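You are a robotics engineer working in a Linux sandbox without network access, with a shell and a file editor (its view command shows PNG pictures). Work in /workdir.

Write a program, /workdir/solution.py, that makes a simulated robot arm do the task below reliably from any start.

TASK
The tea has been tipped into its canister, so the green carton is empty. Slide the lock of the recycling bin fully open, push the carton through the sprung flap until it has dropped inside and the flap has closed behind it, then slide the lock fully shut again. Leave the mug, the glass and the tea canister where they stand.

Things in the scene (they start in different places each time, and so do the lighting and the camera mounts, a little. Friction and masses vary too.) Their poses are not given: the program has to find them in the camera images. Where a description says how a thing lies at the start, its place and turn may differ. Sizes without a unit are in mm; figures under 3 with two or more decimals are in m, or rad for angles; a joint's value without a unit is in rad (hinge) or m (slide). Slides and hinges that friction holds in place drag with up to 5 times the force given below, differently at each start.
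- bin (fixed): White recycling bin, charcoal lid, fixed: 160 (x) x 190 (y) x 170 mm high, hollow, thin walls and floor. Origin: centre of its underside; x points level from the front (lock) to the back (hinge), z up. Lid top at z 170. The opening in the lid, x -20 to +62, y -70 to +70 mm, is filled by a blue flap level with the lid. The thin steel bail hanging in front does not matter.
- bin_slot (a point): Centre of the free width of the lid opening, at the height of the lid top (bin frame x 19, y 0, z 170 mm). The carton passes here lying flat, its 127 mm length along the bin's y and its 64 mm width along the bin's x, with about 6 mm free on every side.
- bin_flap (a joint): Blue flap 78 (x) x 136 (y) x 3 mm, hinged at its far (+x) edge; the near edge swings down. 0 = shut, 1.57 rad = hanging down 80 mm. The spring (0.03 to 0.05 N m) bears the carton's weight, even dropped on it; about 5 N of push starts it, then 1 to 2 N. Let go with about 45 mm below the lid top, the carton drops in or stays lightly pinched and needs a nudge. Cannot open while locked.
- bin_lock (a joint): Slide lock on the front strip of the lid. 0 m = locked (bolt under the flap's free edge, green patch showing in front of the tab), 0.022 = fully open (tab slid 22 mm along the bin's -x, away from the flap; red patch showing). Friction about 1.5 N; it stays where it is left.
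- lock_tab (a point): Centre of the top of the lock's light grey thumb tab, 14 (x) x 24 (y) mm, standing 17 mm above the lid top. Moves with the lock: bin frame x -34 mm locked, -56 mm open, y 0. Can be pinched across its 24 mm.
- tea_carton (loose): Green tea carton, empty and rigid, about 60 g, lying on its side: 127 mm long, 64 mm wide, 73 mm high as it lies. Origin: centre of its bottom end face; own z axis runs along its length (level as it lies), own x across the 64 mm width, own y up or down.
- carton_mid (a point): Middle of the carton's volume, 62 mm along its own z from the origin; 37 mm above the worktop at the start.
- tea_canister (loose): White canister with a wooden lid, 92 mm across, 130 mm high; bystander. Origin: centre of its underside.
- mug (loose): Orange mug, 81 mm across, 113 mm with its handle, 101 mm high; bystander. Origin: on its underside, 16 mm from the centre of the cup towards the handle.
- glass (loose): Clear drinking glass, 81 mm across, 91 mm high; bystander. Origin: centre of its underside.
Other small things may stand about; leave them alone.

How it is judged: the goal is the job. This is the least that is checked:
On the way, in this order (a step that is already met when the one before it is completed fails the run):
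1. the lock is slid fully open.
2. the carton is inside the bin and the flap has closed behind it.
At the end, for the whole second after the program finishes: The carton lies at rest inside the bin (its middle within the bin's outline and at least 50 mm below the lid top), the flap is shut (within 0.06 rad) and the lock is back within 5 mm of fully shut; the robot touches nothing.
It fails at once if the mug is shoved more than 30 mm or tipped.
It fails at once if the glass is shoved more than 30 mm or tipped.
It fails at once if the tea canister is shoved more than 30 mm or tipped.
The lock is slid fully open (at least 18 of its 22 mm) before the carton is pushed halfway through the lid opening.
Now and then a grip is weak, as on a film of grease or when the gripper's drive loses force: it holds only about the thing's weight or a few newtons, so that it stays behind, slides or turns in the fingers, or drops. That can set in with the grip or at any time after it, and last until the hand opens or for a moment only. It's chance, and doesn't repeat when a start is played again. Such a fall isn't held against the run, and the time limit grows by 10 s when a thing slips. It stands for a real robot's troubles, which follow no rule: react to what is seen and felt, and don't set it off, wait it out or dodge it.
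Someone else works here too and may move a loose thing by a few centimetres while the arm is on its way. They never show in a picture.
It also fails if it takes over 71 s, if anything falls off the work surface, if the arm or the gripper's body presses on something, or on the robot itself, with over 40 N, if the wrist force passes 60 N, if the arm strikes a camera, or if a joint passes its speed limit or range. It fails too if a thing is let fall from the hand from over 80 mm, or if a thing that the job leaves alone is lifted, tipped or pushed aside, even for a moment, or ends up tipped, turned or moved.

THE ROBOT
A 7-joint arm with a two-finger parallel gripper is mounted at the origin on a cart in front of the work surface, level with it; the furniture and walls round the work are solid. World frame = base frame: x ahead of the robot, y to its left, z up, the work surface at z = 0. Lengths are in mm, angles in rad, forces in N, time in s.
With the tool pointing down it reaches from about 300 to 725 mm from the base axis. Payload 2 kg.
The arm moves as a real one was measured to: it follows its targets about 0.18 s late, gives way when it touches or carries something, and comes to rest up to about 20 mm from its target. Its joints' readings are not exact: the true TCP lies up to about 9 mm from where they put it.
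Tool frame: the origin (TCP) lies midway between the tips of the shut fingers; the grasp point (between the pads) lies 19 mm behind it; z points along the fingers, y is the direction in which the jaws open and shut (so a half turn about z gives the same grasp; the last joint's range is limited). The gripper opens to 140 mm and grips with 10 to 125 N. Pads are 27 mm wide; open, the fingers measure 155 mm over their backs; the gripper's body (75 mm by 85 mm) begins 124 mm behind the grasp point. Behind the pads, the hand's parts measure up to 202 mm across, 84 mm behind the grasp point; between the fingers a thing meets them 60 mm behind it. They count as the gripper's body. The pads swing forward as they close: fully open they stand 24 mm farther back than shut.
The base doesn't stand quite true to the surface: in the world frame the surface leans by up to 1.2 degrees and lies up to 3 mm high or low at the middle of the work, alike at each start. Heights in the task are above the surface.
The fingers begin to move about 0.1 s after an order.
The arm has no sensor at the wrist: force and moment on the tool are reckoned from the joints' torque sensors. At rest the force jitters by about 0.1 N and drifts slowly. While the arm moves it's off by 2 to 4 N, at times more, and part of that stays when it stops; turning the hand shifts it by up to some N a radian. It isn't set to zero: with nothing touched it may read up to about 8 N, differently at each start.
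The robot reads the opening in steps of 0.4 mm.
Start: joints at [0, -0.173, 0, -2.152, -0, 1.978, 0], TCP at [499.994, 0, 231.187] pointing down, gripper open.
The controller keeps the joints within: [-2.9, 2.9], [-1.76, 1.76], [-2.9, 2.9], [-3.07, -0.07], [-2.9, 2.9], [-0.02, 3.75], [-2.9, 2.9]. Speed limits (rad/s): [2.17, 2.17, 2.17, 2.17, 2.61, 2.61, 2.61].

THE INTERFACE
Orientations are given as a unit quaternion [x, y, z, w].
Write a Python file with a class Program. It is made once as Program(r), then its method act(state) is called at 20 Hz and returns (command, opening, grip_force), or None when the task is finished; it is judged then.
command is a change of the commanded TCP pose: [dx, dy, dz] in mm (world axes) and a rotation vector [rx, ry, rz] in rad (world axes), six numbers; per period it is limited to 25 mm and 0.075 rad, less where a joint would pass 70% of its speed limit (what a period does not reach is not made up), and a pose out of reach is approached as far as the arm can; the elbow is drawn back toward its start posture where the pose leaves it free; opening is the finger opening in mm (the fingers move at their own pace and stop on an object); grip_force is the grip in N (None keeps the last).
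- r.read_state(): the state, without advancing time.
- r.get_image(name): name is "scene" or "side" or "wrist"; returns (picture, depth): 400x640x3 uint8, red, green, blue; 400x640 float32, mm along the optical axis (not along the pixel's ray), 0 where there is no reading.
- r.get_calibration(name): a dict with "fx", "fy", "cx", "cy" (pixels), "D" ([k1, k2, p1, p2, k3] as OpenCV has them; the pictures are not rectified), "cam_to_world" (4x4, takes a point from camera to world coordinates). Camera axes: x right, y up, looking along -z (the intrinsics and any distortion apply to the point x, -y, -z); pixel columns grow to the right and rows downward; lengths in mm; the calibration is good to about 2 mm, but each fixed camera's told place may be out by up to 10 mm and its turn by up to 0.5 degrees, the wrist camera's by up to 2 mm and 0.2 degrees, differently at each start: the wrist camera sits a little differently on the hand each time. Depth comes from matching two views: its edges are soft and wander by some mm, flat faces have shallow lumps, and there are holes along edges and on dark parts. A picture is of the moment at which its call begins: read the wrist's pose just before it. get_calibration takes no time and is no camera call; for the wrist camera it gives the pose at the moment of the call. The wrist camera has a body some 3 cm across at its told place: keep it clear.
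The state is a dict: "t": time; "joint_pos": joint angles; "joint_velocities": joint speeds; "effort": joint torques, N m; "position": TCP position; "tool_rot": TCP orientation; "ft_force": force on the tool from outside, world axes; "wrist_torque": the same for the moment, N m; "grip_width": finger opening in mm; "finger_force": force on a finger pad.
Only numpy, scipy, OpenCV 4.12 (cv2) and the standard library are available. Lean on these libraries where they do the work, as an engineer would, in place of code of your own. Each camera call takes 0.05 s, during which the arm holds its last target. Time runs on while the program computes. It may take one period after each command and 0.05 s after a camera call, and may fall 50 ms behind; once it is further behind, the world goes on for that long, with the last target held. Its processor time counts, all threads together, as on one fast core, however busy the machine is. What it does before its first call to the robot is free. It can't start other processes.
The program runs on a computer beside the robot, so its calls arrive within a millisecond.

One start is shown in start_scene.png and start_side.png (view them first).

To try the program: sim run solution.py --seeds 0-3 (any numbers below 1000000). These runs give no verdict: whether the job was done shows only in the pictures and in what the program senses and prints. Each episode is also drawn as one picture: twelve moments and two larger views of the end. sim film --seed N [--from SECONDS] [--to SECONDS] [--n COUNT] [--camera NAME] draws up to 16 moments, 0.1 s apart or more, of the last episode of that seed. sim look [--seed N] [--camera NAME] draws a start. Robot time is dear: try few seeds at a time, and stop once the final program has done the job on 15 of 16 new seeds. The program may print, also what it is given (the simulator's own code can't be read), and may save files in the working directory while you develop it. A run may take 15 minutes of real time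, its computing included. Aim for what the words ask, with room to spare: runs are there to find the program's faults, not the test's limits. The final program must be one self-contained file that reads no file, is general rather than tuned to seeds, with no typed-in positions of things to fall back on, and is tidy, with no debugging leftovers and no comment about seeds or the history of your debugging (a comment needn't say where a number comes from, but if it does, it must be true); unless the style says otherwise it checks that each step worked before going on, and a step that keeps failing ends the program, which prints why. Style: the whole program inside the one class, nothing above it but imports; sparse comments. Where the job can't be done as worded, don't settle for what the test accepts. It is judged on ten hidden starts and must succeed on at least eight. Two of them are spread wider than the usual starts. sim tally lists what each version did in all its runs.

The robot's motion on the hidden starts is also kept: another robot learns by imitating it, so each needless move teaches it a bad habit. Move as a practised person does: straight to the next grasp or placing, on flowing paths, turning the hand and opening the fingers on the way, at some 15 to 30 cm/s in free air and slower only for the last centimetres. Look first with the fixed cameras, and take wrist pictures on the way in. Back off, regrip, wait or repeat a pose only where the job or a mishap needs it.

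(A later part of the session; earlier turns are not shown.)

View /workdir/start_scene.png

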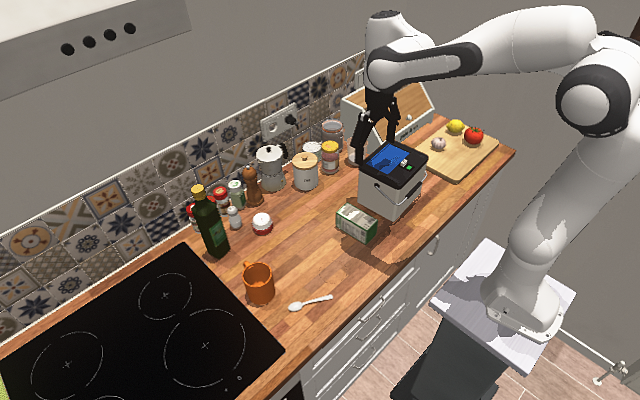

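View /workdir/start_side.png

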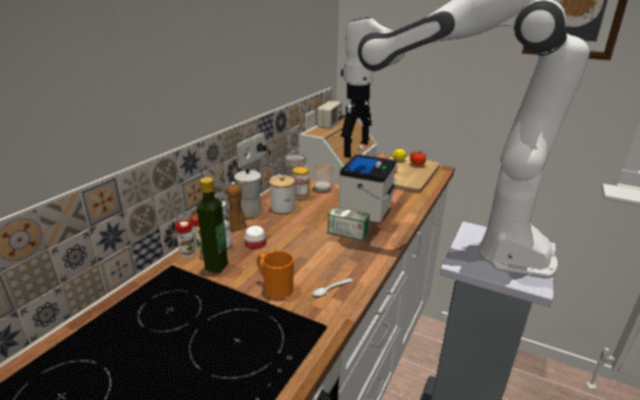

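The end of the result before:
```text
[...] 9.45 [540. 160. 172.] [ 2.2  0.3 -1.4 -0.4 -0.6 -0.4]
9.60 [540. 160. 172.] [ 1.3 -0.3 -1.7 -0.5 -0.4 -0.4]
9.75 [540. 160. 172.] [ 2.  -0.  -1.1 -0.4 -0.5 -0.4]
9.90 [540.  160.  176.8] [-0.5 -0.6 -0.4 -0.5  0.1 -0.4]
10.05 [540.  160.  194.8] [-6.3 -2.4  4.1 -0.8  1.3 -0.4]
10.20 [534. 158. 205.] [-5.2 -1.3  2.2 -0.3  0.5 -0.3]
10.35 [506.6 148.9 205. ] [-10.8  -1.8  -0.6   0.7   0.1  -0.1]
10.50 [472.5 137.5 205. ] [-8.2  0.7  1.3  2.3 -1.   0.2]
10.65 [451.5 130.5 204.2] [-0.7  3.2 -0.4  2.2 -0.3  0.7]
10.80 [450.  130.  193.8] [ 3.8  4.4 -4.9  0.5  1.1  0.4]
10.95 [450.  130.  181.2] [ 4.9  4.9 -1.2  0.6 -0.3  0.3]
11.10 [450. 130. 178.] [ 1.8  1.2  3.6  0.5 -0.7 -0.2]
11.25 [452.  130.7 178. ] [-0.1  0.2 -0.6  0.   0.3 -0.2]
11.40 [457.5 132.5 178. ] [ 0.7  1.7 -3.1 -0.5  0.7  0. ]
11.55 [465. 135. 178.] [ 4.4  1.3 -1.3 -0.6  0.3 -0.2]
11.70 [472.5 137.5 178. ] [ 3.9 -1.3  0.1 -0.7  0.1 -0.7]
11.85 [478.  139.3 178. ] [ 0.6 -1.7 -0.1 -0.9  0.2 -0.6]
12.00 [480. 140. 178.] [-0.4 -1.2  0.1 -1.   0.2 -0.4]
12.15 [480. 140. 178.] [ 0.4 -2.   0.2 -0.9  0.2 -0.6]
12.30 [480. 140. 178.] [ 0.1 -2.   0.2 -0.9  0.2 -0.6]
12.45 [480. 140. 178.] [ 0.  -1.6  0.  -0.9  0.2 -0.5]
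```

```bash
cd /workdir; cat > t4.py <<'E'
from u import *
from scipy.spatial.transform import Rotation as R
L,I=pickle.load(open('d/id.pkl','rb'))
for k in (0,1,2):
    st,im,c=I[k];P=(cloud(im,c)[im[1]>0]-st['position'])@R.from_quat(st['tool_rot']).as_matrix()
    print(st['grip_width'])
    for z in range(0,130,10):
        m=(abs(-P[:,2]-z-5)<5)&(P[:,1]>0)&(P[:,1]<120)&(abs(P[:,0])<45)
        if m.sum()>10: print(z+5,'y',np.percentile(P[m,1],[2,98]).round(),'x',np.percentile(P[m,0],[10,90]).round())
E
python3 t4.py; sim film --seed 1 --from 5.6 --to 7.1 --n 4 --camera side
```

```text
0.0
5 y [ 0. 42.] x [-12.  21.]
15 y [ 0. 32.] x [-12.   3.]
25 y [ 0. 17.] x [-12.  -2.]
35 y [ 0. 34.] x [-12.   5.]
45 y [ 0. 39.] x [-12.  11.]
55 y [ 1. 35.] x [-15.  24.]
65 y [ 0. 38.] x [-17.   3.]
75 y [ 1. 33.] x [-16.  -5.]
85 y [ 2. 32.] x [-11.   7.]
95 y [ 2. 38.] x [-11.   8.]
105 y [ 3. 41.] x [-11.   6.]
115 y [ 3. 46.] x [-11.   5.]
125 y [ 4. 45.] x [-11.   5.]
64.082
5 y [32. 41.] x [-11.  15.]
15 y [31. 40.] x [-12.   0.]
25 y [31. 39.] x [-12.   0.]
35 y [31. 60.] x [-12.  10.]
45 y [31. 82.] x [-12.  18.]
55 y [30. 72.] x [-13.  28.]
65 y [23. 72.] x [-16.  25.]
75 y [31. 64.] x [-17.  -5.]
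85 y [30. 61.] x [-11.   7.]
95 y [26. 61.] x [-11.   8.]
105 y [24. 63.] x [-11.   7.]
115 y [22. 61.] x [-11.   6.]
125 y [19. 61.] x [-11.   5.]
89.85799999999999
5 y [45. 56.] x [-10.  16.]
15 y [44. 55.] x [-12.   9.]
25 y [44. 54.] x [-13.  11.]
35 y [44. 58.] x [-13.   4.]
45 y [44. 78.] x [-12.   9.]
55 y [43. 84.] x [-12.   4.]
65 y [39. 81.] x [-13.   7.]
75 y [40. 77.] x [-17.  -1.]
85 y [43. 73.] x [-13.   5.]
95 y [40. 73.] x [-11.   7.]
105 y [33. 72.] x [-10.   6.]
115 y [28. 70.] x [-11.   5.]
125 y [25. 68.] x [-11.   5.]
picture: /workdir/pics/part_0_1.png
```

```bash
cd /workdir; python3 - <<'E'
s=open('solution.py').read()
a=s.index("    DT = 0.05"); b=s.index("    # ---- geometry")
new='''    DT, LAG = 0.05, 0.2
    LID = 170.0
    FLAP, FLAP_X = (84.0, 136.0), 24.0  # all that is blue, hinge included
    SLOT_X = 19.0
    TAB, TAB_HEIGHT, TAB_SHUT, TAB_OPEN = (14.0, 24.0), 17.0, -34.0, -56.0
    LENGTH, WIDTH, HEIGHT = 127.0, 64.0, 73.0
    LABEL_BORDERS = (10.0, 8.0)
    PAD_WIDTH, TIP_THICKNESS = 27.0, 15.0
    BITE = 19.0  # how far the fingertips reach down the carton's sides
    GRIP = 50.0
    UP, DOWN = np.array([0.0, 0, 1]), np.array([0.0, 0, -1])
    TURN_OVER = Rotation.from_rotvec([np.pi, 0, 0])
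    GAIN_P, GAIN_I, GAIN_D, GAIN_LEAD = np.repeat([[0.8, 1.0], [0.06, 0.08], [0.5, 0.4], [1.2, 0.8]], 3, axis=1)
    TRIM_LIMIT = np.repeat([15.0, 0.1], 3)

    class Failed(Exception):
        pass

    def __init__(self, r):
        cv2.setNumThreads(1)
        self.r = r
        self.lenses, self.level = {}, {}
        self.first_views = [self.look(name) for name in ("scene", "wrist")]
        self.state = r.read_state()
        self.pose = self.hand_pose(self.state)
        self.goal, self.sent = self.pose.copy(), self.pose.copy()
        self.history = [(self.state["t"], self.pose.copy())]
        self.strokes, self.tick = [], 0
        self.error, self.trim = np.zeros(6), np.zeros(6)
        self.opening = self.state["grip_width"]
        self.size = (self.LENGTH, self.WIDTH, self.HEIGHT)
        self.bin = None
        self.job = self.run()

    def act(self, state):
        self.state = state
        self.pose = self.hand_pose(state)
        try:
            next(self.job)
        except StopIteration:
            return None
        except self.Failed as why:
            print("Stopped:", why)
            return None
        return self.servo(), self.opening, self.GRIP

    # ---- the job

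    def run(self):
        self.bin = self.find_bin(self.first_views)
        top = self.find_carton(self.first_views)
        yield from self.slide_lock(self.TAB_SHUT, self.TAB_OPEN)
        for attempt in range(6):
            if attempt or top is None:
                top = yield from self.search()
            top = yield from self.pick(top, margin=36 if attempt else 28)
            if top is not None and (yield from self.post(top)) and (yield from self.let_go()):
                break
        else:
            raise self.Failed("the carton could not be brought into the bin")
        yield from self.slide_lock(self.TAB_OPEN, self.TAB_SHUT)
        yield from self.arrive()

    def slide_lock(self, tab, end):
        """Push the tab to one end of its travel with the shut fingertips."""
        way = np.sign(end - tab)
        unlocking = end == self.TAB_OPEN
        yaw = self.nearest_yaw(self.yaw_of(self.bin), np.pi if unlocking else np.pi / 2, self.bin[:2, 3])
        edge_on = abs(np.cos(yaw - self.yaw_of(self.bin))) > 0.7
        reach = (self.TAB[0] + (self.PAD_WIDTH if edge_on else self.TIP_THICKNESS)) / 2
        self.opening = 0.0
        for _ in range(3):
            behind = tab - way * (reach + 10)
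            self.move(self.at_bin(behind, 0, 34, yaw), least=0.7)
            if unlocking:
                yield from self.wait_until_left(0.25)
                yield from self.insist(self.refine_bin, "the flap cannot be made out")
                self.move(self.at_bin(behind, 0, 34, yaw))
            yield from self.line_up(6, left=0.25 if unlocking else 0.15)
            self.move(self.at_bin(behind, 0, 8, yaw))
            yield from self.wait_until_left(0.1)
            yield from self.push_to_stop(way * self.bin[:3, 0], self.at_bin(end - way * reach, 0, 8, yaw))
            self.move(self.at_bin(end - way * (reach + 9), 0, 8, yaw), least=0.3)
            yield from self.pause(0.1)
            self.move(self.goal + [0, 0, 40, 0, 0, 0])
            yield from self.wait_until_left(0.15 if unlocking else 0)
            tab = yield from self.insist(self.find_tab, "the lock's tab cannot be seen")
            if way * (end - tab) < 3:
                return
        raise self.Failed("the lock does not slide to its end")

    def push_to_stop(self, direction, stop):
        """Push along the direction until the hand stalls at the stop; the arm gives, so aim beyond it."""
        self.move(stop + np.r_[14 * direction, 0, 0, 0], speed=60)
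        unloaded, trail = self.state["ft_force"], []
        for _ in range(45):
            yield
            trail.append((self.pose - stop)[:3] @ direction)
            stalled = len(trail) > 3 and trail[-1] > -3.5 and trail[-1] - trail[-3] < 0.5
            if stalled or trail[-1] > 4 or (unloaded - self.state["ft_force"]) @ direction > 22:
                break
        self.halt(direction)

    def pick(self, top, margin):
        """Grip the carton near its top, across its width. Returns where it lay, or None if it was missed."""
        self.opening = self.WIDTH + margin
        grasp = self.grasp_pose(top, self.obstacles(top))
        over = np.r_[grasp[:2], max(self.goal[2], top[2, 3] + 30, self.bin[2, 3] + self.LID + 40), grasp[3:]]
        if self.goal[2] < over[2] - 30 and np.linalg.norm((over - self.goal)[:2]) > 15:
            self.move(np.r_[self.goal[:2], over[2], self.goal[3:]])
            yield from self.wait_until_left(0.3)
        if np.linalg.norm((over - self.goal)[:2]) > 15 or abs(over[3] - self.goal[3]) > 0.3:
            travel = self.move(over)
            yield from self.wait_until_left(0.35 * travel)
        self.move(np.r_[grasp[:2], top[2, 3] + 14, grasp[3:]])
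        for height in (115, 60, 20, 20, 20):
            while self.pose[2] > top[2, 3] + height and self.time_left() > 0:
                yield
            view = self.look("wrist")
            seen = self.track_carton(view, top)
            if seen is None:
                if height < 60:
                    return None
                continue
            top, before = seen, grasp
            grasp = self.grasp_pose(top, self.obstacles(top, view))
            self.move(np.r_[grasp[:2], top[2, 3] + 14, grasp[3:]])
            if height <= 60:
                if np.linalg.norm((grasp - before) * [1, 1, 0, 60, 60, 60]) < 8:
                    break
                yield from self.line_up(5)
        yield from self.line_up(6, left=0.4)
        self.move(grasp, speed=110)
        if (yield from self.press(15, 2.5)):
            yield from self.back_off(top[2, 3] + 70)
            return None
        self.opening = 0.0
        for _ in range(20):
            width = self.state["grip_width"]
            yield
            if self.state["finger_force"] > 5 and width - self.state["grip_width"] < 0.5:
                break
        rolled = self.state["grip_width"] > (self.WIDTH + self.HEIGHT) / 2
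        self.size = (self.LENGTH, self.HEIGHT, self.WIDTH) if rolled else (self.LENGTH, self.WIDTH, self.HEIGHT)
        if not self.holding():
            self.opening = self.WIDTH + margin
            yield from self.back_off(top[2, 3] + 70)
            return None
        return top

    def post(self, top):
        """Carry the carton to the slot and push it in as far as the fingers can. Returns whether it got there."""
        picked_at = self.goal.copy()
        held = self.planar(0, 0, top[2, 3] - self.pose[2])
        yaw = self.nearest_yaw(self.yaw_of(self.bin) + np.pi / 2, np.pi, self.bin[:2, 3])

        def over_slot(gap, aside=0.0):
            top_face = self.matrix(self.at_bin(self.SLOT_X + aside, 0, gap + self.size[2], yaw))
            hand = self.vector(top_face @ np.linalg.inv(held))
            hand[3] = yaw + self.wrap(hand[3] - yaw)
            return hand

        lift = self.move(np.r_[self.goal[:2], max(over_slot(34)[2], self.goal[2] + 15), self.goal[3:]])
        yield from self.carry(0.45 * lift)
        held = self.in_hand(held)
        if held is not None:
            self.move(over_slot(34))
            yield from self.carry(0.3)
        for aside in (0, 3, -3, 0):
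            held = None if held is None else self.in_hand(held)
            if held is None:
                yield from self.abandon_hold(picked_at)
                return False
            self.move(over_slot(10, aside), least=0.5)
            yield from self.line_up(2.5, left=0.1)
            if not self.holding():
                continue
            deep = self.goal.copy()
            deep[2] = self.bin[2, 3] + self.LID + 5 - self.pad_retreat(self.size[1])
            self.move(deep, speed=90)
            if not (yield from self.press(16, 2.5)) or self.pose[2] < deep[2] + 12:
                return True
            yield from self.back_off(over_slot(30)[2])
        raise self.Failed("the carton does not enter the slot")

    def let_go(self):
        """Release the carton and nudge it if it sticks. Returns False if it stays up on the lid."""
        yaw = self.goal[3]
        self.opening = self.size[1] + 16
        yield from self.pause(0.15)
        self.move(self.at_bin(self.SLOT_X, 0, 36, yaw))
        yield from self.wait_until_left(0)
        for depth in (25, 40, 55, None):
            shut, height = self.see_slot(self.look("wrist"))
            if not shut and height < -15:
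                yield from self.pause(0.3)
                shut, height = self.see_slot(self.look("wrist"))
            if shut:
                return True
            if height > 52:
                yield from self.back_off(self.bin[2, 3] + self.LID + height + 30)
                return False
            if depth is None:
                raise self.Failed("the flap does not close behind the carton")
            if height > 24:
                yield from self.back_off(self.bin[2, 3] + self.LID + height + 12)
            self.opening = 0.0
            yield from self.pause(self.state["grip_width"] / 400)
            self.move(self.at_bin(self.SLOT_X, 0, -depth, yaw), speed=120)
            yield from self.press(18, 6)
            self.move(self.at_bin(self.SLOT_X, 0, 36, yaw))
            yield from self.wait_until_left(0)
            yield from self.pause(0.1)

    def carry(self, left):
        while self.time_left() > left and self.holding():
            yield

    def holding(self):
        return abs(self.state["grip_width"] - self.size[1]) < 6

    def in_hand(self, held):
        """The carton's top face in the hand frame, or None if it has gone or turned too far."""
        if not self.holding():
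            return None
        view = self.look("wrist")
        top = self.fit_carton(view, view["hand"] @ held)
        if top is None:
            return None
        x, _, z, _, pitch, _ = self.vector(np.linalg.inv(view["hand"]) @ top)
        return self.matrix([x, 0, z, 0, pitch, 0]) if abs(pitch) < 0.4 else None

    def abandon_hold(self, picked_at):
        """Put the carton back if it is still in the fingers, then open them and come to rest."""
        if self.holding():
            self.move(np.r_[picked_at[:2], self.goal[2], picked_at[3:]])
            yield from self.wait_until_left(0.2)
            self.move(picked_at, speed=120)
            yield from self.press(9, 3)
        else:
            self.brake()
        self.opening = self.WIDTH + 36
        yield from self.pause(0.4)
        yield from self.back_off(max(self.goal[2], picked_at[2] + 80))

    def search(self):
        """Look for the carton with every camera, then from above the scene camera's blind spot."""
        for last_try in (False, True):
            top = self.find_carton([self.look("scene"), self.look("wrist")])
            if top is None:
                top = self.find_carton([self.look("side")])
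            if top is not None:
                return top
            if last_try:
                raise self.Failed("no carton is seen lying on its side")
            away = self.bin[:2, 3] - self.first_views[0]["camera"][:2, 3]
            yield from self.back_off(self.LID + 130)
            self.move(np.r_[self.bin[:2, 3] + 150 * away / np.linalg.norm(away), self.goal[2:]])
            yield from self.arrive()

    def insist(self, measure, complaint):
        """Measure from a wrist picture in passing or, failing that, from one at rest."""
        result = measure(self.look("wrist"))
        if result is None:
            yield from self.arrive()
            result = measure(self.look("wrist"))
        if result is None:
            raise self.Failed(complaint)
        return result

    def obstacles(self, top, view=None):
        """Points near the carton: the bin's sides, and whatever else the wrist camera sees standing there."""
        x, y, z = np.meshgrid(np.linspace(-80, 80, 15), np.linspace(-95, 95, 17), np.linspace(60, self.LID, 6))
        points = np.c_[x.ravel(), y.ravel(), z.ravel()][((abs(x) == 80) | (abs(y) == 95)).ravel()]
        points = points @ self.bin[:3, :3].T + self.bin[:3, 3]
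        if view is not None:
            seen = self.cloud(view, 5, top)[0]
            seen = seen[(abs(seen[:, :2]) > np.add(self.size[:2], 24) / 2).any(1)] @ top[:3, :3].T + top[:3, 3]
            points = np.vstack([points, seen[(seen[:, 2] > 35) & (seen[:, 2] < view["hand"][2, 3] - 25)]])
        return points[np.linalg.norm(points[:, :2] - top[:2, 3], axis=1) < 130]

    def grasp_pose(self, top, obstacles):
        """Straight down on the carton's middle, or shifted and leaning just enough to clear its neighbours."""
        yaw = self.nearest_yaw(self.yaw_of(top), np.pi, top[:2, 3])
        best = np.inf, None
        for roll in (0, 0.1, -0.1, 0.2, -0.2, 0.3, -0.3):
            for along in (0, 18, -18):
                hand = (self.planar(*top[:3, 3], yaw) @ self.matrix([along, 0, 0, 0, 0, roll])
                        @ self.planar(0, 0, -self.BITE - self.pad_retreat(self.WIDTH)))
                x, y, z = ((obstacles - hand[:3, 3]) @ hand[:3, :3]).T
                outside = [abs(x) - np.interp(z, [135, 143], [18, 43]),
                           abs(y) - self.opening / 2 - np.interp(z, [50, 62], [10, 31]), -z]
                crowding = np.maximum(8 - np.max(outside, axis=0), 0).max(initial=0)
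                cost = crowding + 8 * abs(roll) + abs(along) / 18
                if cost < best[0]:
                    best = cost, np.r_[hand[:3, 3], yaw, 0, roll]
            if best[0] == 0:
                break
        return best[1]

    @staticmethod
    def pad_retreat(opening):
        return 24 * (opening / 140) ** 2.4

    def nearest_yaw(self, yaw, symmetry, place):
        options = yaw + symmetry * np.arange(-4, 5)
        options = options[abs(options - np.arctan2(place[1], place[0])) < 2.55]
        return options[np.argmin(abs(options - self.goal[3]))]

    def at_bin(self, x, y, above_lid, yaw):
        return np.r_[(self.bin @ [x, y, self.LID + above_lid, 1])[:3], yaw, 0, 0]

    # ---- motion

    def move(self, goal, speed=300.0, least=0.4):
        """Add a smooth stroke to those under way, so that they blend. Returns its duration."""
        step = goal - self.goal
        distance = np.linalg.norm(step[:3])
        swing = np.arctan2(goal[1], goal[0]) - np.arctan2(self.goal[1], self.goal[0])
        at_top_speed = max(distance / speed, np.linalg.norm(step[3:]) / 1.2, abs(step[3] - swing) / 1.4)
        duration = max(least, np.sqrt(distance / 140), np.pi / 2 * at_top_speed)
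        self.strokes.append((self.tick, np.ceil(duration / self.DT - 1e-6), step))
        self.goal = np.array(goal, float)
        return duration

    def reference(self):
        self.strokes = [s for s in self.strokes if self.tick < s[0] + s[1]]
        return self.goal - sum(step * (1 + np.cos(np.pi * (self.tick - start) / n)) / 2 for start, n, step in self.strokes)

    def time_left(self):
        return self.DT * max([start + n - self.tick for start, n, _ in self.strokes], default=0)

    def servo(self):
        """Follow the reference with PID feedback on where the lagging arm should be by now."""
        self.tick += 1
        reference = self.reference()
        velocity = reference - self.history[-1][1]
        self.history = self.history[-8:] + [(self.state["t"], reference)]
        times, references = zip(*self.history)
        error = [np.interp(self.state["t"] - self.LAG, times, axis) for axis in np.transpose(references)] - self.pose
        error[3] = self.wrap(error[3])
        self.trim = np.clip(self.trim + self.GAIN_I * error, -self.TRIM_LIMIT, self.TRIM_LIMIT)
        target = reference + self.GAIN_LEAD * velocity + self.GAIN_P * error + self.trim + self.GAIN_D * (error - self.error)
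        self.error = error
        step = target - self.sent
        step[:3] /= max(1, np.linalg.norm(step[:3]) / 22)
        step[3:] /= max(1, np.linalg.norm(step[3:]) / 0.07)
        turn = Rotation.from_euler("ZYX", (self.sent + step)[3:]) * Rotation.from_euler("ZYX", self.sent[3:]).inv()
        self.sent += step
        to_world = self.level["wrist"][:3, :3].T
        return np.r_[to_world @ step[:3], to_world @ turn.as_rotvec()]

    def pause(self, seconds):
        for _ in range(round(seconds / self.DT)):
            yield

    def wait_until_left(self, seconds):
        while self.time_left() > seconds + 1e-6:
            yield

    def arrive(self):
        yield from self.wait_until_left(0)
        yield from self.pause(self.LAG)

    def back_off(self, z):
        self.move(np.r_[self.goal[:2], z, self.goal[3:]])
        yield from self.arrive()

    def line_up(self, tolerance, left=0.0):
        """Go on as soon as the strokes are nearly done and the hand is on track sideways."""
        yield from self.wait_until_left(left)
        for _ in range(25):
            if np.linalg.norm(self.error[:2]) < tolerance and abs(self.error[3]) < tolerance / 100:
                return
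            yield

    def press(self, limit, tolerance):
        """Finish a downward stroke unless it meets the force limit; then stop there and return True."""
        unloaded = self.state["ft_force"][2]
        for _ in range(round(self.time_left() / self.DT) + 20):
            yield
            if self.state["ft_force"][2] - unloaded > limit:
                break
            if self.time_left() < 0.1 and self.pose[2] - self.goal[2] < tolerance:
                return False
        self.halt(self.DOWN)
        return True

    def halt(self, direction):
        """Stop pushing along the direction and stay where the hand is."""
        self.goal, self.strokes = self.reference(), []
        self.goal[:3] -= direction * ((self.goal - self.pose)[:3] @ direction)
        self.trim[:3] -= direction * (self.trim[:3] @ direction)
        self.error[:3] -= direction * (self.error[:3] @ direction)
        self.history = [(self.state["t"], self.goal.copy())]

    def brake(self):
        """Replace the strokes under way with the second half of a short one."""
        now = self.reference()
        velocity = now - self.history[max(-2, -len(self.history))][1]
        n = 12
        self.goal = now + velocity * n / np.pi
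        self.strokes = [(self.tick - n / 2, n, 2 * (self.goal - now))]

'''
s=s[:a]+new+s[b:]
s=s.replace("    UP, DOWN = np.array([0.0, 0, 1]), np.array([0.0, 0, -1])\n","    DOWN = np.array([0.0, 0, -1])\n")
s=s.replace('''        K, maps = self.lenses[name]
        state = self.r.read_state()
        camera = np.array(self.r.get_calibration(name)["cam_to_world"]) @ np.diag([1, -1, -1, 1])
        rgb, depth = self.r.get_image(name)
''','''        state = self.r.read_state()
        c = self.r.get_calibration(name)
        rgb, depth = self.r.get_image(name)
        camera = np.array(c["cam_to_world"]) @ np.diag([1, -1, -1, 1])
        K = np.array([[c["fx"], 0, c["cx"]], [0, c["fy"], c["cy"]], [0, 0, 1]])
        if name not in self.lenses:
            self.lenses[name] = cv2.initUndistortRectifyMap(K, np.asarray(c["D"]), None, K, depth.shape[::-1], cv2.CV_32FC1)
        maps = self.lenses[name]
''')
s=s.replace("""        if on_flap.sum() < 200:
            return False""","""        if on_flap.sum() < 200:
            return None""").replace("        return flap is not None\n","        return flap\n")
a=s.index("    def flap_shut"); b=s.index("    def top_evidence")
s=s[:a]+'''    def see_slot(self, view):
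        """Whether the flap is shut and bare, and how far above the lid anything in the slot stands."""
        slot = self.bin @ self.planar(self.SLOT_X, 0, self.LID)
        points, colours = self.cloud(view, 2, slot)
        within = (abs(points) < [32, 60, 100]).all(1) & (colours.max(1) > 45)
        points, blue = points[within], self.is_blue(colours[within])
        free_edge = points[blue & (points[:, 0] < -15), 2]
        if len(free_edge) > 40 and blue.mean() > 0.7 and np.median(free_edge) > -4.5:
            return True, 0.0
        return False, np.percentile(points[~blue, 2], 70) if (~blue).sum() > 100 else -self.LID

'''+s[b:]
a=s.index("    def find_carton")
s=s[:a]+'''    def find_carton(self, views):
        """The frame of the carton's top face, on the worktop or on the bin's lid, or None."""
        best, found = 0.15, None
        for view in views:
            points, colours = self.cloud(view, 2)
            green = points[self.is_green(colours)]
            for base in (0, self.LID):
                area = self.planar(530, 0, base + self.HEIGHT - 3)
                tops = self.top_evidence(view, area, (280, 560), 4) > 0.5
                _, _, stats, centres = cv2.connectedComponentsWithStats(tops.astype(np.uint8))
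                for centre in centres[1:][stats[1:, cv2.CC_STAT_AREA] >= 30]:
                    frame = area @ self.planar(*(4 * centre - [280, 560]))
                    if (abs(green - frame[:3, 3]) < [80, 80, 62]).all(1).sum() < 4:
                        continue
                    score, top = self.match_carton(view, frame)
                    if score > best:
                        best, found = score, top @ self.planar(0, 0, 3)
        return found

    def match_carton(self, view, frame):
        score, place = self.match_box(self.top_evidence(view, frame, (150, 150), 3), 3, self.size, np.radians(np.arange(-90, 90, 6)))
        return score, frame @ place

    def track_carton(self, view, top):
        score, top = self.match_carton(view, top)
        top = self.fit_carton(view, top) if score > 0.3 else None
        return None if top is None else self.planar(*top[:3, 3], self.yaw_of(top))

    def fit_carton(self, view, top):
        """Fit the top face's plane and outline, then the edges of its white label if they show."""
        points = self.cloud(view, 3, top)[0]
        points = points[(abs(points) < [self.size[0] / 2 - 8, self.size[1] / 2 - 8, 25]).all(1)]
        if len(points) < 60:
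            return None
        top = top @ self.fit_plane(points, (15, 6, 3))
        score, place = self.match_box(self.top_evidence(view, top, (100, 100), 2), 2, self.size, np.radians([-6, -3, 0, 3, 6]))
        if score < 0.25:
            return None
        label = self.snap_box(view, top @ place, np.subtract(self.size[:2], self.LABEL_BORDERS), lambda c: -np.maximum(self.tint(c, 1), 0))
        return top @ place if label is None else label
'''
s=s.replace("        rgb, height, _, _ = self.plan(view, frame, half, pixel)\n        filled","        height = self.plan(view, frame, half, pixel)[1]\n        filled")
s=s.replace("return (abs(filled) < 7) * np.where(flat, 1, 0.2) - (filled < -10), rgb","return (abs(filled) < 10) * np.where(flat, 1, 0.2) - (filled < -12)")
s=s.replace("from scipy import ndimage, optimize","from scipy import optimize")
open('solution.py','w').write(s)
d=open('devtail.py').read()
d=d.replace("ref=s.history[-1].copy(),exp=s.expected.copy()","ref=s.history[-1][1].copy(),exp=s.pose+s.error").replace("flap_shut","see_slot").replace("'press converge'","'press line_up push_to_stop abandon_hold'").replace(",_f(s,s.bin) if n=='refine_bin' else ''","").replace("e=s.pose-s.goal","e=-s.error")
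d=d.replace("in_hand see_slot","in_hand see_slot grasp_pose")
open('devtail.py','w').write(d)
E
sh go.sh 21-22; python3 w.py 1 0 30 3
```

```text
seed 21: ran (17.82 s, 0.12 s of it while the program computed)
  peaks (forces smoothed over 0.04 s; joint_speed as a share of its limit): {'wrist_N': 24.26, 'joint_speed': 0.65}
  printed:
    0.16 find_bin [475.6  88.8   0.   12.    0.    0. ]
    0.16 find_carton [624.4 -40.2  73.   48.    0.    0. ]
    0.82 refine_bin [501.9  88.1 169.1  10.    0.    0. ]
    0.82-1.02 line_up None err [-0.3  1.5 -1.3] [-0.4  0.6 -0.3] w 0.0
    1.38-2.58 push_to_stop None err [ 0.3 -1.7 -1.3] [-0.1 -1.1 -0.3] w -0.0
    3.08 find_tab -55.25
    3.08 grasp_pose [619.4 -35.8  51.3   0.8   0.    0.3]
    4.42 track_carton [624.3 -42.5  70.7  48.1   0.    0. ]
    4.42 grasp_pose [607.3 -51.4  49.    0.8   0.    0.3]
    4.78 track_carton [624.5 -40.8  70.4  49.3   0.    0. ]
    4.78 grasp_pose [607.7 -50.1  48.8   0.9   0.    0.3]
    4.78-4.78 line_up None err [ 4.9  0.6 -6.8] [0.4 0.8 0.6] w 92.0
    4.78-5.53 press False err [-0.9  4.7  1.8] [0.  0.2 0.7] w 92.0
    6.58 in_hand [18.7  0.  21.8  0.  -1.3  0. ]
    7.62 in_hand [19.1  0.  21.6  0.  -0.7  0. ]
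    7.62-9.32 line_up None err [-4.2 -1.3 -0.7] [0.3 0.1 0.1] w 65.2
    9.32-10.07 press True err [ 0.5 -0.4 -0. ] [ 0.3 -0.1 -0.2] w 65.2
    10.82 in_hand [19.1  0.  21.6  0.  -0.7  0. ]
    10.82-11.28 line_up None err [-1.6  0.2  1.4] [ 0.2 -0.2  0.3] w 65.2
    11.28-12.03 press True err [-0.7  0.2 -0. ] [ 0.2 -0.  -0.1] w 65.2
    12.78 in_hand [19.   0.  21.6  0.  -0.8  0. ]
    12.78-13.22 line_up None err [-1.1 -0.2  0.8] [ 0.  -0.1  0.5] w 65.2
    13.22-13.88 press True err [-1.1  0.1 -0. ] [-0.  -0.1  0. ] w 65.2
    14.68 in_hand [19.1  0.  21.6  0.  -0.7  0. ]
    14.68-15.12 line_up None err [-1.8 -0.8  1.5] [-0.   0.1  0.3] w 65.2
    15.12-15.78 press True err [-1.  -0.2 -0. ] [ 0. -0.  0.] w 65.2
    Stopped: the carton does not enter the slot
    log 1 end t 16.5
seed 22: ran (17.32 s, 0.07 s of it while the program computed)
  peaks (forces smoothed over 0.04 s; joint_speed as a share of its limit): {'wrist_N': 23.84, 'joint_speed': 0.57}
  printed:
    0.10 find_bin [ 491.8 -168.5    0.    15.     0.     0. ]
    0.10 find_carton [452.    6.5  73.   30.    0.    0. ]
    1.07 refine_bin [ 521.1 -168.3  166.8    7.6    0.     0. ]
    1.07-1.27 line_up None err [-3.   1.9  0.9] [-0.6 -0.1  0.3] w 0.0
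    1.62-2.92 push_to_stop None err [ 0.4 -2.8 -0.8] [-0.1 -1.1 -0.3] w -0.0
    3.42 find_tab -56.5
    3.42 grasp_pose [452.    6.5  50.3   0.5   0.    0. ]
    4.78 track_carton [453.1   9.1  72.6  29.7   0.    0. ]
    4.78 grasp_pose [454.2   7.1  50.    0.5   0.   -0.1]
    5.08 track_carton [452.8  10.8  72.8  29.8   0.    0. ]
    5.08 grasp_pose [455.    6.9  50.6   0.5   0.   -0.2]
    5.08-5.08 line_up None err [-5.  -1.4 -0.4] [-0.   0.3  0.8] w 92.0
    5.08-5.78 press False err [-5.6  1.7  1.5] [0.1 0.3 0.5] w 92.0
    6.83 in_hand [ 4.7  0.  23.3  0.  -1.4  0. ]
    8.38 in_hand [ 4.7  0.  23.3  0.  -1.2  0. ]
    8.38-9.07 line_up None err [-2.   1.2  2.6] [ 0.  -0.1  1.2] w 64.4
    9.07-9.78 press True err [ 0.   0.8 -0. ] [-0.   0.1  0.1] w 64.4
    10.53 in_hand [ 4.7  0.  23.3  0.  -1.2  0. ]
    10.53-10.97 line_up None err [-1.7  1.   1.1] [-0.  -0.2  0.4] w 64.4
    10.97-11.57 press True err [-1.2  0.9 -0. ] [ 0.  -0.1  0.1] w 64.4
    12.32 in_hand [ 4.7  0.  23.3  0.  -1.2  0. ]
    12.32-12.78 line_up None err [-1.   0.4  0.6] [-0.  -0.2  0.4] w 64.4
    12.78-13.47 press True err [-0.3  0.5 -0. ] [ 0.   0.  -0.1] w 64.4
    14.22 in_hand [ 4.7  0.  23.3  0.  -1.2  0. ]
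    14.22-14.68 line_up None err [-1.8  0.4  1.3] [ 0.  -0.1  0.3] w 64.4
    14.68-15.28 press True err [-1.2  0.6 -0. ] [ 0.1 -0.1  0.1] w 64.4
    Stopped: the carton does not enter the slot
    log 1 end t 16.0
seed 21 drawn, picture: /workdir/pics/film_29_21.png
seed 22 drawn, picture: /workdir/pics/film_29_22.png
2 run
0.16 [ 11.  -87.4  56.2] ref [ 10.8 -86.7  56. ] err [0. 0. 0.] [0. 0. 0.] trim [-0.2  0.9 -0.2] F [-3.1  2.3 -0.5] w 140.0 0
0.38 [ 10.9 -87.4  56.2] ref [  8.8 -75.4  53.4] err [ 0.2 -1.1  0.2] [-0.1  0.   0. ] trim [-1.3  7.7 -1.8] F [-3.   2.  -0.6] w 130.0 0
0.53 [  9.7 -82.5  54.1] ref [  5.1 -53.8  48.5] err [-0.  -2.  -0.6] [-0.4  0.4 -0. ] trim [-1.7 11.9 -1.6] F [-2.8 -0.4  0.2] w 92.7 0
0.68 [  7.9 -62.5  47.6] ref [  0.7 -28.5  42.7] err [ 1.4 -0.7 -2.7] [-0.5  1.  -0.2] trim [-3.5 10.8  0.5] F [-1.5  0.7 -0.4] w 55.1 0
0.82 [  6.  -34.4  41.1] ref [-3.  -7.2 37.7] err [ 3.9  2.5 -3.5] [-0.2  0.7 -0.4] trim [-5.2  5.3  2. ] F [ 0.3  1.6 -0.8] w 17.5 0
1.02 [-4.4 -7.7 37.6] ref [-4.2  1.8 33.9] err [-1.4 -0.5 -0.1] [-0.6  0.6 -0.3] trim [ 0.9  3.2 -1.2] F [-0.8  3.4 -0.5] w 0.0 0
1.18 [-5.8 -1.5 36.1] ref [-3.6  0.2 23.3] err [-1.7 -1.9  0.7] [-0.1  0.1 -0.3] trim [ 0.9  1.9 -4.7] F [-1.1  2.6  0.8] w 0.0 0
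1.32 [-5.6 -1.1 29.1] ref [-3.5  0.  11. ] err [-1.8 -1.8  1.4] [-0.2 -0.1 -0.3] trim [ 1.6  1.8 -4.6] F [-1.8  2.7  1.6] w 0.0 0
1.48 [-6.7 -1.1 16.4] ref [-5.1  0.   8. ] err [-3.2 -1.1  1.9] [-0.1  0.1 -0.2] trim [ 2.   1.8 -0.9] F [-2.1  2.9  1.6] w 0.0 0
1.62 [-7.2 -1.   6.7] ref [-9.7  0.   8. ] err [-2.9 -1.  -1.3] [-0.1  0.4 -0.2] trim [1.  1.9 2.3] F [-0.9  2.8  1. ] w 0.0 0
1.77 [-7.9 -1.3  5.5] ref [-16.7   0.    8. ] err [ 0.  -1.3 -2.5] [-0.1  0.4 -0.2] trim [-2.6  2.4  3. ] F [-0.8  2.7  1.5] w 0.0 0
1.93 [-11.2  -1.6   6.2] ref [-25.1  -0.    8. ] err [ 2.9 -1.6 -1.8] [-0.1  0.4 -0.2] trim [-5.2  3.   2.7] F [-0.3  2.4  0.4] w 0.0 0
2.08 [-14.2  -1.6   6.6] ref [-33.6   0.    8. ] err [ 7.9 -1.6 -1.4] [-0.1 -0.5 -0.2] trim [-11.    3.1   2.7] F [ 4.7  2.1 -3.2] w -0.0 2
2.23 [-21.7  -1.7   6.6] ref [-41.2   0.    8. ] err [ 9.1 -1.7 -1.4] [-0.1 -0.7 -0.3] trim [-11.9   3.5   3. ] F [ 4.8  2.5 -2.4] w -0.0 2
2.38 [-30.2  -1.7   6.6] ref [-46.7   0.    8. ] err [ 8.6 -1.7 -1.4] [-0.1 -0.7 -0.3] trim [-12.1   3.9   3.3] F [ 3.9  2.4 -2.9] w -0.0 2
2.52 [-34.7  -1.7   6.7] ref [-49.3  -0.    8. ] err [10.4 -1.7 -1.3] [-0.1 -1.1 -0.3] trim [-15.    4.2   3.4] F [ 9.3  2.3 -6.3] w -0.0 5
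2.67 [-34.8  -1.7   6.8] ref [-30.6   0.    8.8] err [ 0.  -1.7 -1.2] [-0.1 -1.3 -0.2] trim [2.4 4.5 4.5] F [10.2  2.2 -7.9] w -0.0 6
2.83 [-33.7  -1.3   7.5] ref [-26.5   0.   19.7] err [-1.  -1.3 -0.5] [-0.1 -0.7 -0.2] trim [2.4 4.2 8.6] F [-2.   2.1 -1.2] w -0.0 0
2.98 [-29.2  -0.1  14.6] ref [-26.5   0.   36.3] err [-2.1 -0.1 -0.3] [ 0.1 -0.1 -0.1] trim [1.7 3.4 9.8] F [-2.8  1.5 -1.5] w -0.0 0
3.17 [-22.9  -0.2  33. ] ref [-24.2  -2.2  47.2] err [ 3.6 -0.2 -3.3] [ 0.  -0.2  0. ] trim [-1.8  1.8  9.4] F [-2.7  1.8 -1.1] w -0.0 0
3.33 [-22.1  -1.3  44.3] ref [-12.7 -13.6  48. ] err [ 3.   0.1 -1.7] [-0.1 -0.1 -0.1] trim [ 3.3 -2.4  4. ] F [-2.1  2.9 -0.4] w 22.2 0
3.48 [-17.5  -9.1  50.4] ref [  7.1 -33.   48. ] err [ 0.  -0.3  2.4] [ 0.5 -0.6 -0.2] trim [ 8.9 -4.9  0.9] F [-3.5  6.2 -0.6] w 59.8 0
3.62 [ -6.5 -25.6  52.2] ref [ 32.3 -57.8  48. ] err [-6.2  0.2  4.2] [ 0.  -0.8 -0.1] trim [16.4 -7.1 -0.8] F [-4.6  5.7 -0.6] w 91.6 0
3.77 [ 16.2 -49.   53.1] ref [ 59.5 -84.5  48. ] err [-7.3  0.2  5.1] [-0.1 -0.4 -0.1] trim [17.8 -7.2 -2.2] F [-4.5  4.8  0.7] w 92.0 0
3.92 [ 45.4 -76.1  51.7] ref [  84.7 -109.3   48. ] err [-5.  -0.5  3.7] [-0.3 -0.  -0.3] trim [15.6 -5.4 -1.4] F [-3.7  3.4 -1. ] w 92.0 0
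4.08 [  71.6 -101.6   48.4] ref [ 104.5 -128.8   40.9] err [-5.1 -0.1  0.4] [-0.4  0.4 -0.1] trim [14.4 -3.3 -3.5] F [-3.1  4.9  1.4] w 92.0 0
4.22 [  94.9 -124.1   42.8] ref [ 116.  -140.1   21.2] err [-3.8 -1.  -2. ] [-0.4  0.5 -0.1] trim [10.   1.5 -6.4] F [-2.7  3.5  1.8] w 92.0 0
4.38 [ 113.  -138.8   25.5] ref [ 118.3 -142.4   -6.9] err [-0.2 -1.4 -3.5] [-0.3  0.4 -0.3] trim [ 3.8  5.1 -7.1] F [-1.6  3.6  3.3] w 92.0 0
4.58 [ 115.2 -140.1  -12.8] ref [ 113.8 -146.5  -37.8] err [-3.1  2.3 -5.9] [0.4 1.3 1.4] trim [ 4.9 -1.  -5.5] F [-2.7  4.1  0.2] w 92.0 0
4.72 [ 121.1 -144.6  -34.4] ref [ 105.8 -153.7  -65. ] err [ 4.9 -0.3 -6.8] [0.4 0.8 0.6] trim [-4.4  2.4  0.4] F [-3.   5.9  1.6] w 92.0 0
4.92 [ 109.6 -155.4  -66.9] ref [ 103.8 -155.3  -87.4] err [ 3.8 -1.6 -1.9] [0.  0.6 0.6] trim [ 2.   5.1 -3.7] F [-2.2  4.6 -0.1] w 92.0 0
5.08 [ 101.7 -156.6  -83.1] ref [ 104.2 -154.6 -105. ] err [-2.  -1.1 -3. ] [0.1 0.5 1. ] trim [5.  5.1 1.5] F [-3.3  3.   1. ] w 92.0 0
5.22 [ 105.4 -151.5  -98.1] ref [ 104.3 -154.5 -117.5] err [1.3 3.3 1.8] [-0.1 -0.1  0.3] trim [ 1.9  0.1 -1.8] F [-3.1  3.2  1.8] w 92.0 0
5.38 [ 104.1 -146.8 -110.1] ref [ 104.3 -154.5 -120.3] err [-0.1  7.7  4.1] [-0.1  0.1  0.8] trim [ 3.5 -3.6  0.4] F [-2.9  4.   1.4] w 92.0 0
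5.53 [ 104.5 -151.5 -120.3] ref [ 104.3 -154.5 -120.3] err [ 0.2  3.  -0. ] [0.  0.2 0.6] trim [2.9 0.3 4.3] F [-2.7  4.6  0.2] w 92.0 0
5.67 [ 104.9 -153.4 -121.7] ref [ 104.3 -154.5 -120.3] err [ 0.6  1.1 -1.4] [-0.2 -0.   0.6] trim [2.5 0.7 4.7] F [-3.1  5.1  0.4] w 82.0 0
5.83 [ 106.5 -153.4 -118.9] ref [ 104.3 -154.5 -119.5] err [2.3 1.1 1.4] [ 0.1 -0.2  0.3] trim [0.8 0.4 2.9] F [-3.3  4.1 -0.5] w 65.2 49
5.97 [ 106.2 -151.6 -119.2] ref [ 104.3 -154.5 -107.5] err [2.  2.9 1.1] [ 0.4 -0.1  0.3] trim [ 1.  -1.6  9.3] F [-3.7  3.8 -1.4] w 65.2 49
6.12 [ 106.8 -152.6 -117.2] ref [ 104.3 -154.5  -82.8] err [ 2.5  1.8 -4.2] [ 0.4 -0.2  0.2] trim [-0.2 -0.5 19.7] F [-3.7  3.6 -2.1] w 65.2 49
6.28 [ 108.7 -155.1 -101. ] ref [ 104.3 -154.5  -48.8] err [ 4.4 -0.7 -8.8] [ 0.5 -0.6 -0.3] trim [-2.2  1.2 26.8] F [-4.6  2.7 -4.1] w 65.2 49
6.42 [ 106.2 -153.2  -61.9] ref [ 104.3 -154.5  -10.3] err [ 2.   1.3 -1. ] [ 0.7 -0.5  0.2] trim [-0.5 -1.  20.6] F [-4.   3.8 -3.5] w 65.2 49
6.58 [ 107.5 -153.   -17.1] ref [ 103.9 -153.9   27.3] err [3.2 1.5 6.1] [ 0.5 -0.6 -0.3] trim [-2.9 -0.3 14.1] F [-3.3  4.5 -2.5] w 65.2 49
6.78 [ 104.9 -152.8   25.8] ref [  99.  -146.1   58.6] err [ 0.9  1.1 -1.5] [ 0.4 -0.6 -0.4] trim [-3.2  3.6 19.3] F [-4.2  3.8 -0.9] w 65.2 49
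6.92 [ 101.9 -149.5   48.8] ref [  88.8 -129.9   79.3] err [ 0.7  0.2 -0.4] [ 0.1 -0.2  0.2] trim [-5.8  7.4 12.8] F [-2.9  2.1 -1.7] w 65.2 49
7.08 [ 103.2 -137.3   71.3] ref [  74.8 -107.7   86.4] err [10.5 -1.2 -2.5] [-0.9 -0.4 -0.1] trim [-17.3  10.4   7.7] F [-1.5  0.2 -1.2] w 65.2 49
7.22 [  89.4 -112.5   89.8] ref [ 59.  -82.6  86.1] err [9.6 3.1 4.2] [-0.3 -0.2  0.8] trim [-16.6   6.5   0.1] F [-1.7  2.8  0.2] w 65.2 49
7.38 [ 75.1 -83.9  93.4] ref [ 43.5 -58.   85.9] err [10.8  7.2  7.2] [-0.4 -0.3  0.5] trim [-20.1   1.9  -2.1] F [-2.   1.9  0.6] w 65.2 49
7.53 [ 55.2 -58.8  87.8] ref [ 30.6 -37.5  85.8] err [6.8 7.1 1.8] [-0.4 -0.4  0.5] trim [-15.3  -0.7   2.3] F [-2.6  2.4 -0.2] w 65.2 49
7.72 [ 27.9 -34.2  86.5] ref [ 22.  -23.9  83.4] err [-2.6  3.3  0.7] [-0.5 -0.3  0.9] trim [-6.  -1.  -0.3] F [-3.5  3.3 -0.3] w 65.2 49
7.88 [ 18.2 -24.7  88. ] ref [ 19.  -19.3  73.6] err [-4.9  1.1  3.8] [-0.6 -0.1  0.2] trim [-1.9 -4.4 -5.5] F [-2.8  3.4  0.9] w 65.2 49
8.03 [ 13.6 -19.8  78.4] ref [ 19.  -19.3  63.9] err [-5.7 -0.1  1.1] [-0.   0.2  0. ] trim [-0.1 -3.6 -1.6] F [-4.2  3.7  0.1] w 65.2 49
8.18 [ 11.2 -20.5  65.4] ref [ 19.  -19.4  61.7] err [-7.8 -1.2 -1.2] [-0.2  0.3  0.5] trim [ 2.7 -2.6  3.2] F [-4.   3.9 -0.6] w 65.2 49
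8.32 [ 13.3 -22.5  60.6] ref [ 19.  -19.4  61.7] err [-5.7 -3.1 -1.1] [-0.   0.4  0.3] trim [ 1.7 -0.5  3.1] F [-4.5  3.7 -0.7] w 65.2 49
8.47 [ 13.8 -22.5  60.6] ref [ 19.  -19.4  61.7] err [-5.2 -3.2 -1. ] [0.  0.3 0.2] trim [ 2.6 -0.4  3.3] F [-4.9  3.3 -0.4] w 65.2 49
8.62 [ 13.9 -20.8  60.6] ref [ 19.  -19.4  61.7] err [-5.1 -1.5 -1. ] [0.2 0.3 0.2] trim [ 3.5 -1.5  3.4] F [-4.5  2.8 -0.7] w 65.2 49
8.78 [ 14.  -20.7  60.7] ref [ 19.  -19.4  61.7] err [-5.  -1.4 -0.9] [0.2 0.2 0.2] trim [ 4.3 -1.   3.5] F [-4.6  2.7 -0.9] w 65.2 49
8.93 [ 14.2 -21.5  60.8] ref [ 19.  -19.4  61.7] err [-4.8 -2.1 -0.8] [0.1 0.2 0.1] trim [ 5.  -0.   3.6] F [-4.4  2.7 -1.2] w 65.2 49
9.07 [ 14.4 -20.8  60.9] ref [ 19.  -19.4  61.7] err [-4.6 -1.5 -0.8] [0.2 0.1 0.1] trim [ 5.7 -0.5  3.7] F [-4.4  3.1 -1.3] w 65.2 49
9.22 [ 14.6 -19.9  60.9] ref [ 19.  -19.4  61.7] err [-4.4 -0.6 -0.7] [0.3 0.1 0.1] trim [ 6.4 -1.   3.8] F [-4.1  3.1 -1.3] w 65.2 49
9.38 [ 14.7 -20.2  61. ] ref [ 19.  -19.4  60.4] err [-4.3 -0.8 -0.6] [0.2 0.1 0. ] trim [ 7.  -0.5  2.7] F [-4.2  3.  -1.1] w 65.2 49
9.53 [ 15.  -20.4  61. ] ref [ 19.  -19.4  54.3] err [-4.  -1.  -0.3] [ 0.2  0.  -0. ] trim [ 7.5 -0.2  0.4] F [-4.4  3.1 -0.9] w 65.2 49
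9.68 [ 16.9 -19.7  59.1] ref [ 19.  -19.4  44. ] err [-2.1 -0.3  2.3] [ 0.3 -0.  -0.1] trim [ 6.1 -0.8 -3.6] F [-4.6  3.4  0.4] w 65.2 49
9.82 [ 18.7 -19.3  50.7] ref [ 19.  -19.4  31.5] err [-0.3  0.   2.9] [ 0.3 -0.1 -0.1] trim [ 5.  -1.  -4.7] F [-5.1  3.8  0.3] w 65.2 49
9.97 [ 19.7 -20.1  40.8] ref [ 19.  -19.4  19. ] err [ 0.7 -0.8  5. ] [ 0.3 -0.1 -0.2] trim [ 4.3  0.1 -8.6] F [-9.7  5.7 10.6] w 65.2 50
10.12 [ 19.4 -20.1  40.2] ref [ 19.  -19.4  43.8] err [ 0.4 -0.7 -0.3] [ 0.3 -0.1 -0.4] trim [ 4.6 -0.2  2.9] F [-12.1   4.1  22.2] w 65.2 54
10.28 [ 19.6 -19.6  41.3] ref [ 19.  -19.4  58.2] err [ 0.6 -0.2 -0.1] [ 0.4 -0.1 -0.6] trim [ 4.2 -0.6  7. ] F [-4.7  3.8  0.5] w 65.2 49
10.43 [ 20.8 -18.6  46.1] ref [ 19.  -19.4  74.6] err [ 1.8  0.7 -6.4] [ 0.5 -0.1 -0.5] trim [ 3.  -1.5 12.9] F [-4.2  3.5 -3. ] w 65.2 49
10.57 [ 21.8 -18.8  62.4] ref [ 19.  -19.4  81.7] err [ 2.8  0.5 -7.2] [ 0.4 -0.2 -0.2] trim [ 1.6 -1.2  8.4] F [-3.2  2.8 -2.8] w 65.2 49
10.72 [ 24.6 -19.5  79.6] ref [ 19.  -19.4  81.7] err [ 5.6 -0.2 -1.2] [ 0.3 -0.1 -0.8] trim [-1.5 -0.7  2.8] F [-2.7  3.2  0.2] w 65.2 49
10.93 [ 21.4 -18.8  81.7] ref [ 19.3 -19.3  79.7] err [2.4 0.6 0.1] [ 0.4 -0.1 -0.5] trim [ 1.9 -1.6  1.3] F [-2.8  3.2 -0.3] w 65.2 49
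11.07 [ 20.6 -18.5  80.5] ref [ 20.5 -19.3  71.6] err [1.4 0.8 0. ] [ 0.3 -0.2 -0.2] trim [ 1.7 -1.7 -1.2] F [-3.2  3.4  0.6] w 65.2 49
11.22 [ 18.5 -18.9  76.2] ref [ 21.7 -19.3  63.5] err [-1.5  0.5  1.4] [ 0.2 -0.2  0.3] trim [ 4.6 -1.5 -1.6] F [-3.   4.   1.3] w 65.2 49
11.38 [ 18.  -18.7  67.4] ref [ 22.  -19.3  58.9] err [-3.4  0.6  1.7] [ 0.2 -0.2  0.6] trim [ 5.4 -1.8 -0.7] F [-2.9  4.   0.5] w 65.2 49
11.53 [ 20.8 -18.6  59.1] ref [ 22.  -19.3  51.2] err [-1.2  0.8 -1.2] [ 0.2 -0.2  0.3] trim [ 3.9 -2.   0.1] F [-2.7  3.8  0.3] w 65.2 49
11.68 [ 20.7 -18.7  54.3] ref [ 22.  -19.3  40. ] err [-1.3  0.6  0. ] [ 0.1 -0.2  0.3] trim [ 4.4 -1.9 -3. ] F [-3.1  3.8  1.6] w 65.2 49
11.82 [ 21.1 -18.6  47. ] ref [ 22.  -19.3  27.2] err [-0.9  0.7  3.1] [ 0.1 -0.2  0.1] trim [ 4.2 -2.2 -5.9] F [-3.7  3.6  2.3] w 65.2 49
11.97 [ 21.3 -19.   41.4] ref [ 22.  -19.3  15.2] err [-0.7  0.3  9.9] [ 0.2 -0.  -0.1] trim [  4.4  -2.1 -13.7] F [-8.8  2.7 14.4] w 65.2 52
12.12 [ 21.3 -19.4  41. ] ref [ 22.  -19.3  48.2] err [-0.7 -0.  -0.2] [ 0.1 -0.  -0.2] trim [ 4.4 -1.6  4.7] F [-12.1   4.   21.3] w 65.2 53
12.28 [ 22.1 -18.8  42.7] ref [ 22.  -19.3  64.3] err [ 0.1  0.6 -1.7] [ 0.2 -0.  -0.4] trim [ 3.5 -2.3  9.2] F [-4.9  3.4  0.2] w 65.2 49
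12.43 [ 23.4 -18.9  50.8] ref [ 22.  -19.3  78.4] err [ 1.4  0.4 -7.7] [ 0.2 -0.  -0.3] trim [ 2.5 -2.1 12.6] F [-3.8  3.7 -2.5] w 65.2 49
12.57 [ 25.4 -19.5  69.2] ref [ 22.  -19.3  81.6] err [ 3.4 -0.2 -5.4] [ 0.1 -0.  -0.2] trim [ 0.  -1.6  5.9] F [-2.2  2.9 -0.7] w 65.2 49
12.72 [ 27.1 -19.5  81.6] ref [ 22.  -19.3  81.6] err [ 5.1 -0.2 -0.1] [ 0.1  0.  -0.7] trim [-1.7 -1.7  2. ] F [-4.5  3.7 -0.6] w 65.2 49
12.93 [ 23.7 -19.   81.3] ref [ 20.8 -19.3  77.5] err [ 1.7  0.3 -0.3] [ 0.1 -0.  -0.2] trim [ 0.1 -2.1  0.5] F [-4.4  3.6 -0.2] w 65.2 49
13.07 [ 22.5 -19.2  79.7] ref [ 18.1 -19.3  68.5] err [ 1.   0.1 -0. ] [ 0. -0. -0.] trim [-0.  -1.9 -0.9] F [-3.7  3.1  1.1] w 65.2 49
13.22 [ 16.5 -19.2  72.6] ref [ 16.1 -19.3  61.8] err [-2.5  0.1  1. ] [-0.  -0.1  0.8] trim [ 4.  -2.1 -0.3] F [-4.3  2.9  0.5] w 65.2 49
13.38 [ 15.3 -18.9  63.1] ref [ 16.  -19.3  56.9] err [-1.3  0.3 -0.4] [ 0.  -0.1  0.7] trim [ 2.7 -2.2  0.8] F [-4.3  3.4 -0.1] w 65.2 49
13.53 [ 15.4 -18.9  56.8] ref [ 16.  -19.3  47.8] err [-0.6  0.3 -2.1] [ 0.  -0.   0.4] trim [ 2.9 -2.3  0.5] F [-3.7  3.4  0.2] w 65.2 49
13.68 [ 15.  -19.2  52.4] ref [ 16.  -19.3  35.8] err [-1.   0.1  1.2] [-0.  -0.   0.3] trim [ 3.3 -2.1 -3.8] F [-2.9  3.   1.1] w 65.2 49
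13.82 [ 14.9 -19.   43. ] ref [ 16.  -19.3  23. ] err [-1.1  0.3  3. ] [-0.  -0.1  0. ] trim [ 3.5 -2.3 -5.1] F [-3.7  2.   1.3] w 65.2 49
13.97 [ 14.6 -19.4  39.4] ref [ 16.  -19.3  45.2] err [-1.4 -0.1  0.4] [ 0.1  0.1 -0.1] trim [ 4.  -2.   3.6] F [-7.6  1.6 11.2] w 65.2 51
14.12 [ 15.3 -19.2  40.4] ref [ 16.  -19.3  60.3] err [-0.7  0.1 -1.4] [ 0.1  0.1 -0.3] trim [ 3.3 -2.2  8.6] F [-5.1  1.8  0.9] w 65.2 49
14.28 [ 17.5 -19.3  46.8] ref [ 16.  -19.3  75.4] err [ 1.5  0.  -8. ] [ 0.1  0.1 -0.4] trim [ 1.4 -2.  13.6] F [-4.3  2.7 -2.3] w 65.2 49
14.43 [ 18.4 -19.7  64.8] ref [ 16.  -19.3  81.6] err [ 2.4 -0.4 -6.2] [ 0.   0.1 -0.1] trim [ 0.3 -1.6  7.3] F [-3.6  3.5 -2.1] w 65.2 49
14.57 [ 20.4 -19.9  80.7] ref [ 16.  -19.3  81.6] err [ 4.4 -0.6 -0.2] [-0.   0.1 -0.7] trim [-1.9 -1.4  2.2] F [-3.3  3.4  0.1] w 65.2 49
14.78 [ 17.4 -19.6  81.5] ref [ 16.3 -19.3  79.7] err [ 1.4 -0.3 -0.1] [-0.   0.1 -0.4] trim [ 1.4 -1.6  1.5] F [-3.2  3.2 -1.2] w 65.2 49
14.93 [ 16.8 -19.7  80.2] ref [ 17.5 -19.3  71.7] err [ 0.6 -0.5 -0.3] [-0.   0.1 -0.1] trim [ 1.3 -1.4 -0.9] F [-3.6  3.5 -0.3] w 65.2 49
15.07 [ 15.1 -19.8  76.3] ref [ 18.7 -19.3  63.6] err [-1.9 -0.5  1.5] [-0.   0.1  0.3] trim [ 3.9 -1.3 -1.7] F [-3.7  3.1  0.2] w 65.2 49
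15.22 [ 14.4 -19.7  67.7] ref [ 19.  -19.3  58.9] err [-3.9 -0.3  1.9] [-0.   0.   0.7] trim [ 5.  -1.4 -0.9] F [-4.4  3.   0. ] w 65.2 49
15.38 [ 17.3 -19.6  59.2] ref [ 19.  -19.3  51.3] err [-1.7 -0.2 -1.2] [0.  0.  0.4] trim [ 3.5 -1.4  0.1] F [-3.3  3.2 -0.6] w 65.2 49
15.53 [ 17.3 -19.7  54.3] ref [ 19.  -19.3  40. ] err [-1.7 -0.4 -0. ] [-0.   0.   0.4] trim [ 4.1 -1.2 -2.9] F [-3.1  3.5  0.8] w 65.2 49
15.68 [ 17.7 -19.5  47.1] ref [ 19.  -19.3  27.2] err [-1.3 -0.2  3.1] [ 0.  -0.   0.1] trim [ 3.8 -1.4 -5.9] F [-3.1  3.3  2.1] w 65.2 49
15.82 [ 17.9 -19.7  40.4] ref [ 19.  -19.3  43.3] err [-1.1 -0.3  0.4] [ 0.1  0.1 -0.1] trim [ 4.1 -1.3  2.4] F [-7.8  2.3 14. ] w 65.2 52
15.97 [ 18.2 -19.5  41. ] ref [ 19.  -19.3  57.9] err [-0.8 -0.1  0.2] [ 0.1  0.1 -0.2] trim [ 3.9 -1.3  6.9] F [-4.9  3.2  3. ] w 65.2 49
16.12 [ 20.4 -19.4  45.5] ref [ 19.  -19.3  74.5] err [ 1.4 -0.  -6.7] [ 0.1  0.1 -0.4] trim [ 1.7 -1.3 13.2] F [-2.7  2.7 -1.3] w 65.2 49
16.27 [ 21.2 -19.8  61.7] ref [ 19.  -19.3  81.7] err [ 2.2 -0.4 -7.8] [ 0.   0.1 -0.1] trim [ 1.  -0.9  8.9] F [-2.7  3.4 -1.9] w 65.2 49
16.43 [ 23.5 -20.2  79.9] ref [ 19.  -19.3  81.7] err [ 4.5 -0.8 -1. ] [-0.   0.1 -0.6] trim [-1.8 -0.4  2.4] F [-3.2  3.3 -1.1] w 65.2 49
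```

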